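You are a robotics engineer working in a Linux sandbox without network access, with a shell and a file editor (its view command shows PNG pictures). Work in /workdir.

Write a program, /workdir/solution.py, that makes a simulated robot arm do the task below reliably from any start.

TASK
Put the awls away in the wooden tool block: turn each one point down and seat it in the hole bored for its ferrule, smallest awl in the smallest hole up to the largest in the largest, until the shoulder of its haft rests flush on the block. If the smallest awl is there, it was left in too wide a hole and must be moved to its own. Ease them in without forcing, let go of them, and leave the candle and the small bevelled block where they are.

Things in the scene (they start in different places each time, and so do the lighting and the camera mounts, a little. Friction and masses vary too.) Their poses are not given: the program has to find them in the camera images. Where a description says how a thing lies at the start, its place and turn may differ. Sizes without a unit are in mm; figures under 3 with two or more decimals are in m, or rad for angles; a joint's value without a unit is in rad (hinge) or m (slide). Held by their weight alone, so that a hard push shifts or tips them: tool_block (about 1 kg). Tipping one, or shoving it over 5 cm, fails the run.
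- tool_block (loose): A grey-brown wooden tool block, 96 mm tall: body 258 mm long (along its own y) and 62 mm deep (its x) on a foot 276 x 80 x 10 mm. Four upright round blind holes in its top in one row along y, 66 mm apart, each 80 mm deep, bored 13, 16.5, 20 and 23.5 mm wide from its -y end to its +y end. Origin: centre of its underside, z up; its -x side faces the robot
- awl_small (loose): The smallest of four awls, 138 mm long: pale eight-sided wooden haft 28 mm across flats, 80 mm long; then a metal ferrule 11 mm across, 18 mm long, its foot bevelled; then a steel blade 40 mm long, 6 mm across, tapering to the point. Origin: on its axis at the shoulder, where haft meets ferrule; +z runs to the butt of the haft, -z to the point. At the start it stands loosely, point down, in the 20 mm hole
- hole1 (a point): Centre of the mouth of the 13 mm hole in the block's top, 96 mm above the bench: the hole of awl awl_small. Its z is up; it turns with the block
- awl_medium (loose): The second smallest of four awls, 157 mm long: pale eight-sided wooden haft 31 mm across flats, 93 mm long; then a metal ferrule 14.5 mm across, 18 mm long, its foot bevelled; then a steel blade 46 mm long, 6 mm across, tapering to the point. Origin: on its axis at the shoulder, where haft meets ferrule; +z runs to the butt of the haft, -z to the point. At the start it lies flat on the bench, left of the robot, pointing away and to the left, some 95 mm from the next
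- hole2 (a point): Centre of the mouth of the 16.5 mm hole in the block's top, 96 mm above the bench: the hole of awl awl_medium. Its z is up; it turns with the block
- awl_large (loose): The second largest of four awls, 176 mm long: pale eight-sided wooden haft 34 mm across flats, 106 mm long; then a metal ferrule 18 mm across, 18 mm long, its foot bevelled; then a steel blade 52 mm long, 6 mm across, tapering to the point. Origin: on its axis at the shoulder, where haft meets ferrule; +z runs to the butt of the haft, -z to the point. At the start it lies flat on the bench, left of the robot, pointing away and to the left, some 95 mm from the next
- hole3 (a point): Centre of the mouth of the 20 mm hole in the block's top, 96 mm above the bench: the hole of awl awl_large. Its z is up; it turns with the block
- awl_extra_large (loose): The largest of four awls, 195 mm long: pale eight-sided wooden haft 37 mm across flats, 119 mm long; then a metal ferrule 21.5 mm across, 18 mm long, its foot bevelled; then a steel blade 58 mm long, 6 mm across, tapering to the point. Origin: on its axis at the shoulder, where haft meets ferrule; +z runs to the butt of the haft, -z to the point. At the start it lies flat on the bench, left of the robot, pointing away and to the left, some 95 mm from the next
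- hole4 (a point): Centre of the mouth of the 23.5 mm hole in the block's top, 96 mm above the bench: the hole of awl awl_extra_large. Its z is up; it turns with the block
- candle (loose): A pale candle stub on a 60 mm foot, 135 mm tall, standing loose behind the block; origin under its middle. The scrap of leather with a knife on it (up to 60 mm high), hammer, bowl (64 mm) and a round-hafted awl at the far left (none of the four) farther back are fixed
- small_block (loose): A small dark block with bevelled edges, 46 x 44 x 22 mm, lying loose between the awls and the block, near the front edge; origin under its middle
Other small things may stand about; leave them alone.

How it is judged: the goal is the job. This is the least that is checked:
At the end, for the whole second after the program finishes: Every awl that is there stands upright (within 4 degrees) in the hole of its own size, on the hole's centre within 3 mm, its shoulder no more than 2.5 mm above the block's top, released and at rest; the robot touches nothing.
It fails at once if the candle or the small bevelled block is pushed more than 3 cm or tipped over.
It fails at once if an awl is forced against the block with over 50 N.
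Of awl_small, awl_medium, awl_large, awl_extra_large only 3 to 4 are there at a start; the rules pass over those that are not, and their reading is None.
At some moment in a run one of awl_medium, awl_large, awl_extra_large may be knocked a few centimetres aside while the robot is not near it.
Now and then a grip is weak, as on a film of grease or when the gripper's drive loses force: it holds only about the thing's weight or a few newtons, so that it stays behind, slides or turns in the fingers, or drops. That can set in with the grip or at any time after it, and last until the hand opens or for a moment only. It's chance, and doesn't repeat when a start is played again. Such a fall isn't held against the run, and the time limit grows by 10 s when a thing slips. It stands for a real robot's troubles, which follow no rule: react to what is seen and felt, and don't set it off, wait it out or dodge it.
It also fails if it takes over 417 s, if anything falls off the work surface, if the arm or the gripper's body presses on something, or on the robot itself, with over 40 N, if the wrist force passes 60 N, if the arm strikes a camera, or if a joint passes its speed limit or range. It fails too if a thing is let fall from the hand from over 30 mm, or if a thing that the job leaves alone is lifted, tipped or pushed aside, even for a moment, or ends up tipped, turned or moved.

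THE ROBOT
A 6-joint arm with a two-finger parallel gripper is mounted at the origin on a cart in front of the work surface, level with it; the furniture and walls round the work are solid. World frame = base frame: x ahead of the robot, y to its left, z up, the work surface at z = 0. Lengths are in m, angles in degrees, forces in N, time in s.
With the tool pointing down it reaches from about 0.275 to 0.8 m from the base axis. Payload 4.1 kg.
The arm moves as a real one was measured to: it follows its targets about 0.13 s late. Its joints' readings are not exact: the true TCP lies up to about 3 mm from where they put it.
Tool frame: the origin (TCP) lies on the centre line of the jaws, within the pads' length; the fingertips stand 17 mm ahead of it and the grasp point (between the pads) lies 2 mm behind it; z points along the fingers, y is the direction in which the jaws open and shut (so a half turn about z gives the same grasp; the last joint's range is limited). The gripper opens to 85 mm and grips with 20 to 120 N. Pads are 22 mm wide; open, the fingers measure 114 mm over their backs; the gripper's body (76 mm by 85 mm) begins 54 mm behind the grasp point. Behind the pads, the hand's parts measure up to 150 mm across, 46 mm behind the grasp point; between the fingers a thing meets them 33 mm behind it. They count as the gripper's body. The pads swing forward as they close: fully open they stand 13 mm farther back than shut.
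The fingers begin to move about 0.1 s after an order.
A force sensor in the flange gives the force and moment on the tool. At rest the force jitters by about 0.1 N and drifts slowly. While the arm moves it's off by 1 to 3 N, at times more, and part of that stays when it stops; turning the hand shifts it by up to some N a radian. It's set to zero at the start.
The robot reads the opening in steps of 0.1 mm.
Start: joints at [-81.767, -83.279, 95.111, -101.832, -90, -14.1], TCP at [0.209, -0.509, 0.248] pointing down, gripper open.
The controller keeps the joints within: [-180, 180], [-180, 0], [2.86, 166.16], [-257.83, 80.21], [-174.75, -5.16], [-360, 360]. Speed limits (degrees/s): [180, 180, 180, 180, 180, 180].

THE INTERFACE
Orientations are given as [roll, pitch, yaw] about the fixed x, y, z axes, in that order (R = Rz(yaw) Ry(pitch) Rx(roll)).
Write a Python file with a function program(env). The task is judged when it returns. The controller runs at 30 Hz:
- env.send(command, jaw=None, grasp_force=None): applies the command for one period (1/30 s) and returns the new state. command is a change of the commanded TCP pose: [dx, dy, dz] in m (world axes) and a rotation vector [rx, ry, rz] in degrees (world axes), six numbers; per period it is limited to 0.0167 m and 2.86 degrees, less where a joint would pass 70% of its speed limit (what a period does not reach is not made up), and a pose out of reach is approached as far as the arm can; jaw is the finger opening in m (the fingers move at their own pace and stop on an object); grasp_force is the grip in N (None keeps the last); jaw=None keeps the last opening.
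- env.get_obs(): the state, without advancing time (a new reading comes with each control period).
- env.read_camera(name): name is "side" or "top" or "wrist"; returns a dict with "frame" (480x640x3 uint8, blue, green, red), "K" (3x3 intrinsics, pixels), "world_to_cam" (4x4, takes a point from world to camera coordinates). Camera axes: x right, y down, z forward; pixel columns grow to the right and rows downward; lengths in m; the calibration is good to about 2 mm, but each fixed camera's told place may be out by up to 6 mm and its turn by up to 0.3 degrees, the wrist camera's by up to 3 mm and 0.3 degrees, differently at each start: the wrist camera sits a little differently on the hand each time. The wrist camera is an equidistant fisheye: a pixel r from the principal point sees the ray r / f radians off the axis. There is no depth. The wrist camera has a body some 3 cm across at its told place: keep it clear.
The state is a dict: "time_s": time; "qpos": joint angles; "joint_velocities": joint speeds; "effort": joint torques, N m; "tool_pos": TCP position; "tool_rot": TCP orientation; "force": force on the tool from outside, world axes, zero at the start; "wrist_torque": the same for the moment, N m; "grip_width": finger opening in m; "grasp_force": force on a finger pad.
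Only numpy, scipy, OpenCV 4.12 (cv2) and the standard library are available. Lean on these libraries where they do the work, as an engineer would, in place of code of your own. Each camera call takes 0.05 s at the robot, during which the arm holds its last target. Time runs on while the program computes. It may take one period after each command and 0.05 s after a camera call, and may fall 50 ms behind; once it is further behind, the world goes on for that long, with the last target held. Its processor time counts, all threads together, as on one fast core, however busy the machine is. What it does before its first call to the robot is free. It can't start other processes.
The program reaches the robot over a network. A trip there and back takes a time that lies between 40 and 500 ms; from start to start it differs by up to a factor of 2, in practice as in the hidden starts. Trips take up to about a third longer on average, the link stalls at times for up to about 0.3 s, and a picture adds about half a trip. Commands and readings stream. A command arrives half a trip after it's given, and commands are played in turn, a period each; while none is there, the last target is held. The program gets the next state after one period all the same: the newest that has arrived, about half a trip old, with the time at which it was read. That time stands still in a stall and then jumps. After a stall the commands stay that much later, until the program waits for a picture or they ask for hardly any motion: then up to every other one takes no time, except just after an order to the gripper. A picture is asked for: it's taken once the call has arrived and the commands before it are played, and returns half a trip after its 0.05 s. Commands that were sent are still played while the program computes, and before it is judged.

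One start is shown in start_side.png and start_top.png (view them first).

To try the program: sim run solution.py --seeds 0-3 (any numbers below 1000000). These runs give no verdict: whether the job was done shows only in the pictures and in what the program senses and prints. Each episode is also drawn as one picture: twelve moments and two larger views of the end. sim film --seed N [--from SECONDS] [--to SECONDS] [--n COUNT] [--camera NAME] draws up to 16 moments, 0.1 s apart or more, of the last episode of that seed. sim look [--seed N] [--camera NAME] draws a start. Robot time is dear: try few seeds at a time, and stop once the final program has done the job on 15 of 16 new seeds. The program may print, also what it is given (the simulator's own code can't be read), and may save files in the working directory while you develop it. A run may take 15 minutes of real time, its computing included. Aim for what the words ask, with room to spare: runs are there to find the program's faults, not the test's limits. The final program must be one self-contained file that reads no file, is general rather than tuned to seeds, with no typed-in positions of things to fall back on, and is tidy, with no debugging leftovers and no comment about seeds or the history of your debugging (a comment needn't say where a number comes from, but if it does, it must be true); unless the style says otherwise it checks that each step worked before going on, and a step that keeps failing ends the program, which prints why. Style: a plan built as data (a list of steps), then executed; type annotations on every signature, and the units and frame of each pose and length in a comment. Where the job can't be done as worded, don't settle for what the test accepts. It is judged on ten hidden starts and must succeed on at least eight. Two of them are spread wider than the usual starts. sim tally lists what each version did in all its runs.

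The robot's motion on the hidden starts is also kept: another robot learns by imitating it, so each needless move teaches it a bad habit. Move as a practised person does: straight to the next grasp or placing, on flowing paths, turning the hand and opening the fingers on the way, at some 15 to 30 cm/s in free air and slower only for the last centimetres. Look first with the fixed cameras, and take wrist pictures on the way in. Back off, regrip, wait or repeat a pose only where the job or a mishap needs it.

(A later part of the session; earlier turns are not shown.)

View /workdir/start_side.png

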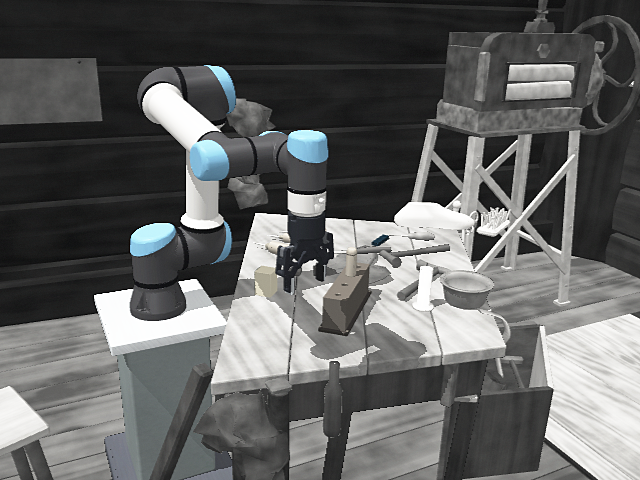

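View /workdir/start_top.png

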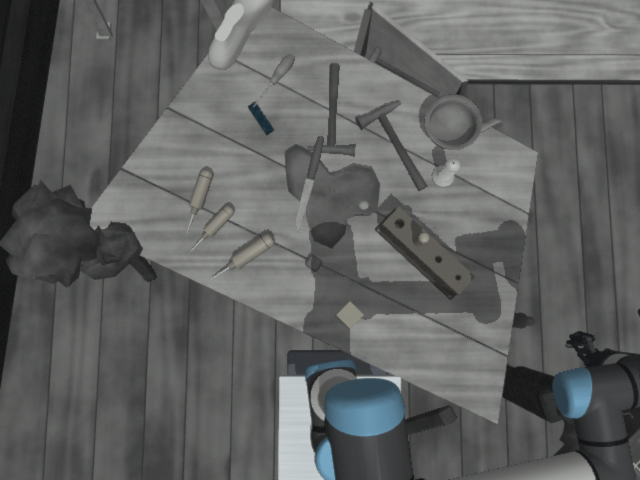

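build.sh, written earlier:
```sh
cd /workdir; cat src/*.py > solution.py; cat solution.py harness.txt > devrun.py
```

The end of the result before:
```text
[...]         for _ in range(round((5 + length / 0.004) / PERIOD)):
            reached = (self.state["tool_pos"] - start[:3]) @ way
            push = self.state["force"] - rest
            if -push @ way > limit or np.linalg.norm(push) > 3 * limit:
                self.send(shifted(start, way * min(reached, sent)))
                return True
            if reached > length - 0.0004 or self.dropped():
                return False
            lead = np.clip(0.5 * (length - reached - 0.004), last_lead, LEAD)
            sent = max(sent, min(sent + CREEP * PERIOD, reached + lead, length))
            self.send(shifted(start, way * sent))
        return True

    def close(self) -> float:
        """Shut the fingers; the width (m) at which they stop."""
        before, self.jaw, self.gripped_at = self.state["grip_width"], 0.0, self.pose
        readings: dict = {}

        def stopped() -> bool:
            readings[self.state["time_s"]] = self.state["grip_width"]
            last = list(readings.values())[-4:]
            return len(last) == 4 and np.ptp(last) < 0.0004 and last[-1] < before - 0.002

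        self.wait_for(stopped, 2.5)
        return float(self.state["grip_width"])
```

```bash
cd /workdir && cat src/a_head.py src/b_vision.py
```

```bash
cd /workdir && cat src/c_plan.py src/d_arm.py
```

```bash
cd /workdir && cat src/e_job.py; cat build.sh ed.py; awk 'length>110{print FILENAME": "FNR}' src/*.py
```

```text
"""Put the awls away in the tool block.

Each awl is gripped with the hand leaning towards its point, so that a quarter turn
of the wrist stands it upright with the wrist camera looking at both point and hole.
Things are found by their warm tint and measured by fitting their edges.

Conventions: lengths in m, angles in degrees, forces in N, times in s.
  Frame  4x4 matrix from a thing's own frame to the world (base) frame, unless stated.
  Pose   [x, y, z, roll, pitch, yaw] of the TCP in the world; yaw is not wrapped.
"""
from collections import Counter, deque
from dataclasses import dataclass, field, replace
from itertools import combinations_with_replacement, permutations
from typing import Any, Callable, Optional, Sequence

import cv2
import numpy as np
from scipy.interpolate import BSpline
from scipy.ndimage import gaussian_filter1d
from scipy.optimize import least_squares, linear_sum_assignment
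from scipy.spatial.transform import Rotation

Array = np.ndarray
Frame = np.ndarray
Pose = np.ndarray
UP = np.array([0.0, 0.0, 1.0])


# ---------------------------------------------------------------- the things

@dataclass(frozen=True)
class Awl:
    """Sizes in m. Own frame: origin on the axis at the shoulder, +z to the butt."""
    name: str
    hole: int        # index of its hole, counted from the block's -y end
    flats: float     # haft, across flats
    haft: float      # haft, length
    ferrule: float   # ferrule, diameter
    reach: float     # shoulder to point
    ringed: bool = True   # the dark ring on its haft shows well enough to measure by


AWLS = (Awl("small awl", 0, 0.028, 0.080, 0.0110, 0.058),
        Awl("medium awl", 1, 0.031, 0.093, 0.0145, 0.064, ringed=False),
        Awl("large awl", 2, 0.034, 0.106, 0.0180, 0.070),
        Awl("extra large awl", 3, 0.037, 0.119, 0.0215, 0.076))
FERRULE_LENGTH = 0.018                          # m
BLOCK_TOP = 0.096                               # m above the bench
BLOCK_HALF = np.array([0.031, 0.129])           # m, body, block x and y
FOOT_HALF = np.array([0.040, 0.138])            # m, foot, block x and y
HOLE_Y = (-0.099, -0.033, 0.033, 0.099)         # m, block y
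BORES = (0.013, 0.0165, 0.020, 0.0235)          # m, diameters
KNIFE = (-0.15, 0.12, 0.012, 0.043)             # m: point and butt (its x), half width, top
WRONG_HOLE = 2                                  # where the small awl was left


class Mishap(Exception):
    """A step did not work; it is tried again from what is then seen."""


class Failure(Exception):
    """The job cannot go on."""


# ---------------------------------------------------------------- geometry

def frame(position: Sequence[float], rpy: Sequence[float] = (0, 0, 0)) -> Frame:
    out = np.eye(4)
    out[:3, :3] = Rotation.from_euler("xyz", rpy, degrees=True).as_matrix()
    out[:3, 3] = position
    return out


def frame_of(pose: Pose) -> Frame:
    return frame(pose[:3], pose[3:])


def apply(transform: Frame, points: Array) -> Array:
    return np.asarray(points) @ transform[:3, :3].T + transform[:3, 3]


def nudged(base: Frame, change: Array) -> Frame:
    """base shifted by change[:3] (m) and turned by change[3:] (rad), in its own axes."""
    step = np.eye(4)
    step[:3, :3] = cv2.Rodrigues(np.asarray(change[3:], float))[0]
    step[:3, 3] = change[:3]
    return base @ step


def heading(direction: Array) -> float:
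    return float(np.degrees(np.arctan2(direction[1], direction[0])))


def wrapped(angle: Any) -> Any:
    return (angle + 180.0) % 360.0 - 180.0


def lying_frame(shoulder: Sequence[float], pointing: float) -> Frame:
    """An awl on its side: its +x is up, and its point lies in the heading given."""
    return frame(shoulder, (0, -90, pointing))


def hole_frame(block: Frame, hole: int) -> Frame:
    return block @ frame((0, HOLE_Y[hole], BLOCK_TOP))


# ---------------------------------------------------------------- pictures

class View:
    """One picture and the camera that took it; camera maps its frame to the world."""

    def __init__(self, picture: dict, fisheye: bool, camera: Frame) -> None:
        self.fisheye, self.camera, self.K = fisheye, camera, np.asarray(picture["K"])
        self.to_camera = np.linalg.inv(camera)
        self.colour = picture["frame"].astype(np.float32)
        self.grey = cv2.cvtColor(self.colour, cv2.COLOR_BGR2GRAY)
        blue, red = self.colour[..., 0], self.colour[..., 2]
        # About 0.12 higher on the wood of hafts and block than on the bench, lit or shaded.
        self.warmth = (red - blue) / (self.grey + 10)
        self.level([])

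    def uncovered(self, bodies: Sequence[Array]) -> Array:
        """A mask of the picture: 0 on some convex bodies (corners in m, world), else 1."""
        mask = np.ones(self.grey.shape, np.float32)
        for corners in bodies:
            cv2.fillConvexPoly(mask, cv2.convexHull(self.pixels(corners).round().astype(np.int32)), 0)
        return mask

    def level(self, bodies: Sequence[Array]) -> None:
        """Make the bench's warmth zero, and blank some convex bodies (corners in m, world)."""
        bench, middle = self.uncovered(bodies), np.s_[60:260:4, 120:520:4]
        values = self.warmth[middle][bench[middle] > 0]
        self.warmth = (self.warmth - np.float32(np.median(values) if values.size else 0)) * bench

    def pixels(self, points: Array) -> Array:
        """World points (n, 3) in m to pixel positions (n, 2)."""
        p = apply(self.to_camera, points)
        off_axis = np.hypot(p[:, 0], p[:, 1]) + 1e-12
        scale = np.arctan2(off_axis, p[:, 2]) / off_axis if self.fisheye else 1 / p[:, 2]
        return p[:, :2] * scale[:, None] * np.diag(self.K)[:2] + self.K[:2, 2]

    def plan_grid(self, corner: Frame, shape: tuple, cell: float) -> Array:
        """Pixels of a grid on a frame's xy plane, from its origin; rows along y, columns along x."""
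        rows, cols = np.mgrid[:shape[0], :shape[1]].reshape(2, -1) * cell
        return self.pixels(apply(corner, np.c_[cols, rows, np.zeros(rows.size)])).reshape(*shape, 2)

    def plan_view(self, corner: Frame, shape: tuple, cell: float) -> Array:
        return sample(self.warmth, self.plan_grid(corner, shape, cell))


def sample(image: Array, pixels: Array) -> Array:
    return cv2.remap(image, pixels.astype(np.float32), None, cv2.INTER_LINEAR,
                     borderMode=cv2.BORDER_REPLICATE)


# ---------------------------------------------------------------- edge models

WOOD, DARK, LIGHT, ANY = range(4)   # what lies on the inner side of an edge


@dataclass
class Edge:
    """Points (n, 3) along an edge and a point just inside each, in m in a thing's frame."""
    points: Array
    along: Array
    inside: Array
    kind: int


Model = Callable[[Array], list]   # the eye's place in the thing's frame -> its edges


def chain(starts: Array, ends: Array, inside: Array, kind: int, spacing: float) -> Edge:
    """Straight pieces, sampled about every spacing m; inside is one point, or one a piece."""
    counts = np.maximum(1, np.round(np.linalg.norm(ends - starts, axis=1) / spacing)).astype(int)
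    piece = np.repeat(np.arange(len(counts)), counts)
    share = np.concatenate([(np.arange(n) + 0.5) / n for n in counts])
    along = (ends - starts)[piece]
    points = starts[piece] + share[:, None] * along
    inward = np.broadcast_to(inside, starts.shape)[piece] - points
    return Edge(points, along / np.linalg.norm(along, axis=1)[:, None],
                points + 0.002 * inward / np.linalg.norm(inward, axis=1)[:, None], kind)


def flattened(points: Array, eye: Array, towards: Array) -> Array:
    """Perspective image of points for an eye that looks towards a point."""
    axis = (towards - eye) / np.linalg.norm(towards - eye)
    plane = np.linalg.svd(axis[None])[2][1:]
    return (1000 * (points - eye) @ plane.T / ((points - eye) @ axis)[:, None]).astype(np.float32)


def silhouette(body: Array, eye: Array, kind: int, spacing: float) -> Edge:
    """Outline of the convex body with these corners."""
    centre = body.mean(axis=0)
    loop = body[cv2.convexHull(flattened(body, eye, centre), returnPoints=False)[:, 0]]
    return chain(loop, np.roll(loop, -1, axis=0), centre, kind, spacing)


def only(edge: Edge, keep: Array) -> Edge:
    return Edge(edge.points[keep], edge.along[keep], edge.inside[keep], edge.kind)


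def clear_of(edge: Edge, body: Array, eye: Array) -> Edge:
    """The part of an edge that does not overlap a convex body in the picture."""
    centre = body.mean(axis=0)
    hull = cv2.convexHull(flattened(body, eye, centre))
    return only(edge, np.array([cv2.pointPolygonTest(hull, (float(u), float(v)), True) < -3
                                for u, v in flattened(edge.points, eye, centre)], bool))


def lathe(profile: Sequence[tuple], sides: int) -> Array:
    """Corners of a many-sided body about z from (z, radius) pairs."""
    turn = (np.arange(sides) + 0.5) * 2 * np.pi / sides
    return np.vstack([np.c_[r * np.cos(turn), r * np.sin(turn), np.full(sides, z)]
                      for z, r in profile])


def box(half: Array, low: float, high: float) -> Array:
    return np.array([(x * half[0], y * half[1], z) for z in (low, high)
                     for x, y in ((-1, -1), (1, -1), (1, 1), (-1, 1))])


RING_PLACE, RING_HALF = 0.8, 0.0007   # the dark ring: share of the haft's length; half width, m


def awl_model(awl: Awl, seated: bool = False) -> Model:
    """Haft outline and ring; unless it stands in a hole, ferrule and blade as well."""
    corner = awl.flats / 2 / np.cos(np.pi / 8)
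    haft = lathe([(0, corner - 0.001), (0.001, corner), (awl.haft - 0.009, corner),
                  (awl.haft - 0.003, 0.84 * corner), (awl.haft, 0.55 * corner)], 8)
    ferrule = lathe([(0, awl.ferrule / 2), (0.003 - FERRULE_LENGTH, awl.ferrule / 2),
                     (-FERRULE_LENGTH, awl.ferrule / 2 - 0.002)], 20)
    blade = lathe([(-FERRULE_LENGTH, 0.003), (-0.6 * awl.reach, 0.0027), (-awl.reach, 0.0007)], 8)

    def edges(eye: Array) -> list:
        outline = silhouette(haft, eye, WOOD, 0.003)
        if not seated:
            outline = clear_of(outline, ferrule, eye)
        on_side = np.abs(outline.along[:, 2]) > 0.99
        found = [only(outline, on_side), only(outline, ~on_side)]
        near = np.linalg.norm(eye) < 0.5   # from afar, ring and blade are too fine
        if near and awl.ringed:
            for side in (-1, 1):
                starts = lathe([(RING_PLACE * awl.haft + side * RING_HALF, corner + 0.0002)], 8)
                ends = np.roll(starts, -1, axis=0)
                middles = (starts + ends) / 2
                facing = np.sum((eye - middles)[:, :2] * middles[:, :2], axis=1)
                seen = facing > 0.3 * corner * np.linalg.norm(eye - middles, axis=1)
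                if seen.any():
                    inside = middles[seen] - side * UP
                    found.append(chain(starts[seen], ends[seen], inside, DARK, 0.003))
        if not seated:
            found.append(clear_of(silhouette(ferrule, eye, WOOD, 0.002), haft, eye))
            if near:
                steel = clear_of(silhouette(blade, eye, ANY, 0.004), ferrule, eye)
                found.append(clear_of(steel, haft, eye))
        return found
    return edges


def block_model(empty: Sequence[int]) -> Model:
    """Outline of the block, the edges of its top, and the rims of the empty holes."""
    body, foot = box(BLOCK_HALF, 0.010, BLOCK_TOP), box(FOOT_HALF, 0, 0.010)

    def edges(eye: Array) -> list:
        found = [clear_of(silhouette(foot, eye, WOOD, 0.012), body, eye)]
        for start, end in zip(body[4:], np.roll(body[4:], -1, axis=0)):
            outward = (start + end)[:2]
            side_seen = outward @ (eye - start)[:2] > 0
            found.append(chain(start[None], end[None], UP * BLOCK_TOP,
                               ANY if side_seen else WOOD, 0.006))
        upright = silhouette(body, eye, WOOD, 0.008)
        found.append(clear_of(only(upright, np.abs(upright.along[:, 2]) > 0.99), foot, eye))
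        for hole in empty:
            centre = np.array([0, HOLE_Y[hole], BLOCK_TOP])
            bore = centre + lathe([(-0.001, BORES[hole] / 2)], 20)
            mouth = centre + lathe([(0, BORES[hole] / 2 + 0.001)], 20)
            # Where the chamfer is hidden, the dark of the bore reaches up to the mouth.
            sight = (eye - bore) / (eye - bore)[:, 2:]
            hidden = np.linalg.norm((bore + 0.001 * sight - centre)[:, :2], axis=1)
            rim = np.where((hidden > BORES[hole] / 2 + 0.001)[:, None], mouth, bore)
            found.append(chain(rim, np.roll(rim, -1, axis=0), centre, DARK, 1.0))
        return found
    return edges


def fingertip(opening: Any) -> Any:
    """Tool z of the fingertips in m; the pads swing forward on 57.5 mm links."""
    return np.sqrt(0.0575 ** 2 - (opening / 2 - 0.0055) ** 2) - 0.0402


PAD_FACE = (0.0016, 0.0068)   # m outside the gripping surface: a pad's pale side face


def pads_model(opening: float) -> Model:
    """The pale side faces of the two pads, in the tool frame."""
    tip = fingertip(opening) - 0.0032
    near, far = opening / 2 + PAD_FACE[0], opening / 2 + PAD_FACE[1]
    found = []
    for side in (-1, 1):
        corners = np.array([(0.011, side * y, z) for y, z in (
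            (near, tip - 0.030), (near, tip), (far, tip), (far, tip - 0.030))])
        found += [chain(corners[i:i + 1], corners[i + 1:i + 2], corners.mean(axis=0),
                        ANY if i == 1 else LIGHT, 0.0007 if i == 1 else 0.002) for i in range(3)]
    return lambda eye: found


# ---------------------------------------------------------------- fitting

@dataclass
class Fit:
    frame: Frame
    support: float   # share of the model's visible edges found in the picture, 0 to 1


def edge_offsets(view: View, pixels: Array, normals: Array, kinds: Array,
                 reach: float) -> tuple:
    """Distance (pixels) along each outward normal to the edge, and whether there is one."""
    steps = np.arange(-reach - 3, reach + 3.01, 0.5)
    lines = pixels[:, None] + steps[None, :, None] * normals[:, None]
    side = normals[:, None, ::-1] * (1, -1)
    warmth = sum(sample(view.warmth, lines + k * side) for k in (-1, 0, 1)) / 3
    grey = sum(sample(view.grey, lines + k * side) for k in (-0.5, 0.5)) / 2
    cooling = -2 * gaussian_filter1d(warmth, 1.6, axis=1, order=1)
    rise = 2 * gaussian_filter1d(grey, 1.0, axis=1, order=1)
    contrast = rise / (gaussian_filter1d(grey, 2.0, axis=1) + 10)
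    kind = kinds[:, None]
    contrast = np.where(kind == DARK, contrast, np.where(kind == LIGHT, -contrast, np.abs(contrast)))
    # Wood mostly borders on something cooler, but in a blue light floor and steel look warmer.
    tinted = np.maximum(np.tanh(cooling / 0.04), -0.3 * np.tanh(cooling / 0.04))
    strength = np.where(kind == WOOD, tinted + 0.45 * np.tanh(contrast / 0.06), np.tanh(contrast / 0.15))
    score = strength * np.exp(-0.3 * (steps / reach) ** 2) * (np.abs(steps) <= reach)
    best, rows = score.argmax(axis=1), np.arange(len(pixels))
    # The centre of the step in brightness or tint places the edge to part of a pixel.
    window = best[:, None] + np.arange(-3, 4)
    weight = (rise ** 2 + (kind == WOOD) * (cooling * grey) ** 2)[rows[:, None], window]
    weight = weight * (contrast[rows[:, None], window] >= 0) * np.hanning(9)[1:-1] + 1e-9
    return (weight * steps[window]).sum(axis=1) / weight.sum(axis=1), strength[rows, best] > 0.2


def fit(view: View, model: Model, guess: Frame, spread: Sequence[float],
        reaches: Sequence[float], lowest_row: float = 476) -> Fit:
    """Move a model from a guess onto its edges in the picture.

    spread: how far the guess may be out, in the thing's own axes (3 in m, 3 in degrees).
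    reaches: pixels to search in each round. Rows under lowest_row are hidden by the hand.
    """
    scale = np.r_[spread[:3], np.radians(spread[3:])]
    change, support = np.zeros(6), 0.0
    for reach in reaches:
        now = nudged(guess, change * scale)
        edges = model(apply(np.linalg.inv(now), view.camera[:3, 3]))
        points, along, inside = (np.vstack([getattr(e, name) for e in edges])
                                 for name in ("points", "along", "inside"))
        group = np.repeat(np.arange(len(edges)), [len(e.points) for e in edges])
        kinds = np.array([e.kind for e in edges])[group]
        pixels = view.pixels(apply(now, points))
        normals = (view.pixels(apply(now, points + 1e-4 * along)) - pixels)[:, ::-1] * (1, -1)
        normals /= np.linalg.norm(normals, axis=1)[:, None] + 1e-12
        normals *= np.sign(np.sum(normals * (pixels - view.pixels(apply(now, inside))), axis=1))[:, None]
        limit = np.where(kinds == WOOD, lowest_row, max(lowest_row, 420))
        seen = (pixels > 3).all(axis=1) & (pixels[:, 0] < 636) & (pixels[:, 1] < limit)
        if seen.sum() < 12:
            return Fit(now, 0.0)
        points, pixels, normals, group = points[seen], pixels[seen], normals[seen], group[seen]
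        offsets, found = edge_offsets(view, pixels, normals, kinds[seen], reach)
        target = pixels + offsets[:, None] * normals
        noise = max(0.5, reach / 4)

        def misses(x: Array) -> Array:
            moved = view.pixels(apply(nudged(guess, x * scale), points))
            return np.sum((moved - target) * normals, axis=1)

        def residuals(x: Array) -> Array:
            miss = misses(x)[found] / noise
            return np.r_[np.sign(miss) * np.sqrt(np.log1p(miss ** 2)), x]

        change = least_squares(residuals, change, method="lm", ftol=1e-3, max_nfev=80).x
        hit = found & (np.abs(misses(change)) < 1.2)
        counts = np.bincount(group)
        support = float(np.average(np.bincount(group, hit) / np.maximum(counts, 1),
                                   weights=np.minimum(counts, 15)))
    return Fit(nudged(guess, change * scale), support)


# ---------------------------------------------------------------- finding things

def template(boxes: Sequence[tuple], turn: float, cell: float, shape: tuple, band: float) -> Array:
    """Filter for the mean inside some (x0, x1, half width) boxes less the mean around them."""
    y, x = (np.mgrid[:shape[0], :shape[1]] - np.array(shape)[:, None, None] // 2) * cell
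    c, s = np.cos(np.radians(turn)), np.sin(np.radians(turn))
    u, v = c * x + s * y, c * y - s * x
    distance = np.min([np.maximum(np.maximum(x0 - u, u - x1), np.abs(v) - half)
                       for x0, x1, half in boxes], axis=0)
    inner = np.clip(0.5 - distance / cell, 0, 1)
    outer = np.clip(0.5 - (distance - band) / cell, 0, 1) - inner
    return (inner / inner.sum() - outer / outer.sum()).astype(np.float32)


COARSE, FINE = 0.005, 0.002                         # m per cell of a plan view
LEAST_MERIT = 1.35                                  # of a lying awl; see find_lying
REACH_CORNER, REACH_CELLS = (0.0, -0.75), (300, 180)   # m, world: all that is within reach
BLOCK_FILTERS = {yaw: template([(-0.138, 0.138, 0.043)], yaw + 90, COARSE, (69, 69), 0.02)
                 for yaw in range(-90, 90, 5)}
HAFT_FILTERS = {turn: template([(-0.056, 0.056, 0.018)], turn, COARSE, (33, 33), 0.015)
                for turn in range(0, 180, 10)}
AWL_FILTERS = {(awl, flip): template([(0.004 - awl.haft / 2, awl.haft / 2 + 0.001, awl.flats / 2 + 0.0005),
                                      (-0.002 - awl.haft / 2, 0, 0.38 * awl.flats),
                                      (0, awl.haft / 2 + FERRULE_LENGTH + 0.002, awl.ferrule / 2 + 0.0005)],
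                                     flip, FINE, (27, 87), 0.006)
               for awl in AWLS for flip in (0, 180)}


def best_match(image: Array, kernel: Array) -> tuple:
    """The filter's best answer and the (column, row) of its centre there."""
    _, score, _, corner = cv2.minMaxLoc(cv2.matchTemplate(image, kernel, cv2.TM_CCORR))
    return score, np.array(corner) + np.array(kernel.shape[::-1]) // 2


def find_block(view: View) -> Frame:
    plan = np.clip(view.plan_view(frame((*REACH_CORNER, 0.05)), REACH_CELLS, COARSE) / 0.1, 0, 1)
    score, cell, yaw = max(((*best_match(plan, kernel), yaw) for yaw, kernel in BLOCK_FILTERS.items()),
                           key=lambda match: match[0])
    place = REACH_CORNER + cell * COARSE
    if abs(wrapped(yaw - heading(place))) > 90:   # its -x side faces the robot
        yaw += 180
    found = fit(view, block_model((0, 1, 3)), frame((*place, 0), (0, 0, yaw)),
                (0.02, 0.02, 1e-4, 0.01, 0.01, 5), (6, 4, 2, 2))
    if score < 0.3 or found.support < 0.4:
        raise Failure("the tool block is not to be seen")
    return found.frame


def find_knife(view: View, known: Sequence[Array]) -> Optional[Frame]:
    """The knife, whose blade juts out above the bench: origin under its bolster, x to its butt.

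    It shows as a long pair of edges a blade's width apart, light between and then dark.
    known: bodies (corners in m, world) that are something else; it is sought around them.
    """
    cell, size, width = 0.003, 220, 7   # m, cells, cells
    centre = np.mean([body.mean(axis=0) for body in known], axis=0)
    cart = box(np.full(2, 0.26), 0, 0.01)
    brightness, mask = np.log(view.grey + 5), view.uncovered([*known, cart])
    best, knife = 0.3, None
    for turn in range(0, 180, 4):
        corner = frame((*centre[:2], KNIFE[3]), (0, 0, turn)) @ frame((-cell * size / 2, -cell * size / 2, 0))
        grid = view.plan_grid(corner, (size, size), cell)
        shade = sample(brightness, grid)
        edge = np.tanh(np.abs(cv2.Sobel(cv2.blur(shade, (3, 1)), -1, 0, 1, ksize=1)) / 0.08) * sample(mask, grid)
        paired = cv2.blur(np.minimum(edge, np.roll(edge, -width, axis=0)), (75, 1), borderType=cv2.BORDER_CONSTANT)
        between = np.roll(cv2.blur(shade, (3, 3)), -(width // 2), axis=0)
        darkest, lightest = cv2.erode(between, np.ones((1, 31))), cv2.dilate(between, np.ones((1, 31)))
        for way in (1, -1):
            darkening = np.roll(darkest, 17 * way, axis=1) - np.roll(lightest, -17 * way, axis=1)
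            _, score, _, (col, row) = cv2.minMaxLoc(paired * np.tanh(darkening / 0.15))
            if score > best:
                best = score
                knife = corner @ frame((col * cell, (row + width / 2) * cell, -KNIFE[3]), (0, 0, 90 - 90 * way))
    return knife


def haft_spots(view: View, corner: Sequence[float], cells: tuple) -> list:
    """Places (m, world) and headings of what may be hafts, in an area from a corner."""
    plan = np.maximum(view.plan_view(frame((*corner, 0.017)), cells, COARSE), 0)
    # Take away all that is broader than two hafts: the block, a warmly lit floor.
    plan = cv2.morphologyEx(cv2.blur(plan, (2, 2)), cv2.MORPH_TOPHAT,
                            cv2.getStructuringElement(cv2.MORPH_ELLIPSE, (15, 15)))
    plan = np.clip(plan / 0.12, 0, 1)
    answers = np.array([cv2.filter2D(plan, -1, kernel) for kernel in HAFT_FILTERS.values()])
    likely, spots = answers.max(axis=0), []
    rows, cols = np.mgrid[:cells[0], :cells[1]] * COARSE
    likely[np.hypot(corner[0] + cols, corner[1] + rows) < 0.22] = 0   # the robot's own cart
    while len(spots) < 7 and likely.max() > 0.3:
        col, row = cv2.minMaxLoc(likely)[3]
        turn = list(HAFT_FILTERS)[answers[:, row, col].argmax()]
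        cv2.ellipse(likely, (col, row), (12, 4), turn, 0, 360, 0, -1)
        spots.append((np.array(corner) + (np.array([col, row]) - 0.5) * COARSE, turn))
    return spots


def size_up(view: View, place: Array, turn: float) -> dict:
    """For each awl and way round: how well it matches a haft spot, and its frame if it does."""
    best = {key: (0.0, np.eye(4)) for key in AWL_FILTERS}
    for angle in turn + np.arange(-8, 9, 4):
        corner = frame((*place, 0.017), (0, 0, angle)) @ frame((-58 * FINE, -17 * FINE, 0))
        patch = view.plan_view(corner, (35, 117), FINE)
        patch = np.clip(patch / max(float(np.median(patch[13:22, 43:74])), 0.08), 0, 1)
        for (awl, flip), kernel in AWL_FILTERS.items():
            score, (col, row) = best_match(patch, kernel)
            half = int(0.42 * awl.flats / FINE)
            filled = patch[row - half:row + half + 1, col - 14:col + 15].mean(axis=1).min() > 0.45
            if filled and score > best[awl, flip][0]:
                middle = apply(corner, (col * FINE, row * FINE, awl.flats / 2 - 0.017))
                best[awl, flip] = score, lying_frame(middle, angle + flip) @ frame((0, 0, -awl.haft / 2))
    return best


def find_lying(view: View, wanted: Sequence[Awl], corner: Sequence[float] = REACH_CORNER,
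               cells: tuple = REACH_CELLS) -> dict:
    """Frames of those wanted awls that lie on the bench, in an area from a corner (m, world)."""
    def settled(match: dict, awl: Awl) -> tuple:
        """Merit (match and edge support, up to 2) and frame of an awl, the better way round."""
        ways = [(0.0, np.eye(4))]
        for score, place in (match[awl, 0], match[awl, 180]):
            if score > 0.52:
                found = fit(view, awl_model(awl), place, (1e-4, 0.005, 0.005, 5, 0.01, 0.01),
                            (8, 4, 2) if view.fisheye else (2, 1.5))
                ways.append((score + found.support, found.frame))
        return max(ways, key=lambda way: way[0])

    matches = [size_up(view, place, turn) for place, turn in haft_spots(view, corner, cells)]
    kept, middles = [], []
    for match in sorted(matches, key=lambda m: -max(score for score, _ in m.values())):
        awl = max(match, key=lambda key: match[key][0])[0]
        merit, place = settled(match, awl)
        middle = apply(place, UP * awl.haft / 2)
        if merit > LEAST_MERIT and all(np.linalg.norm(middle - m) > 0.026 for m in middles):
            kept.append((match, awl, place))
            middles.append(middle)
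    scores = np.array([[max(match[awl, 0][0], match[awl, 180][0]) for awl in wanted] for match, _, _ in kept])
    found = {}
    for i, j in zip(*linear_sum_assignment(scores.reshape(len(kept), len(wanted)), maximize=True)):
        match, likeliest, place = kept[i]
        if scores[i, j] > 0.52:
            found[wanted[j]] = place if wanted[j] == likeliest else settled(match, wanted[j])[1]
    return found
```

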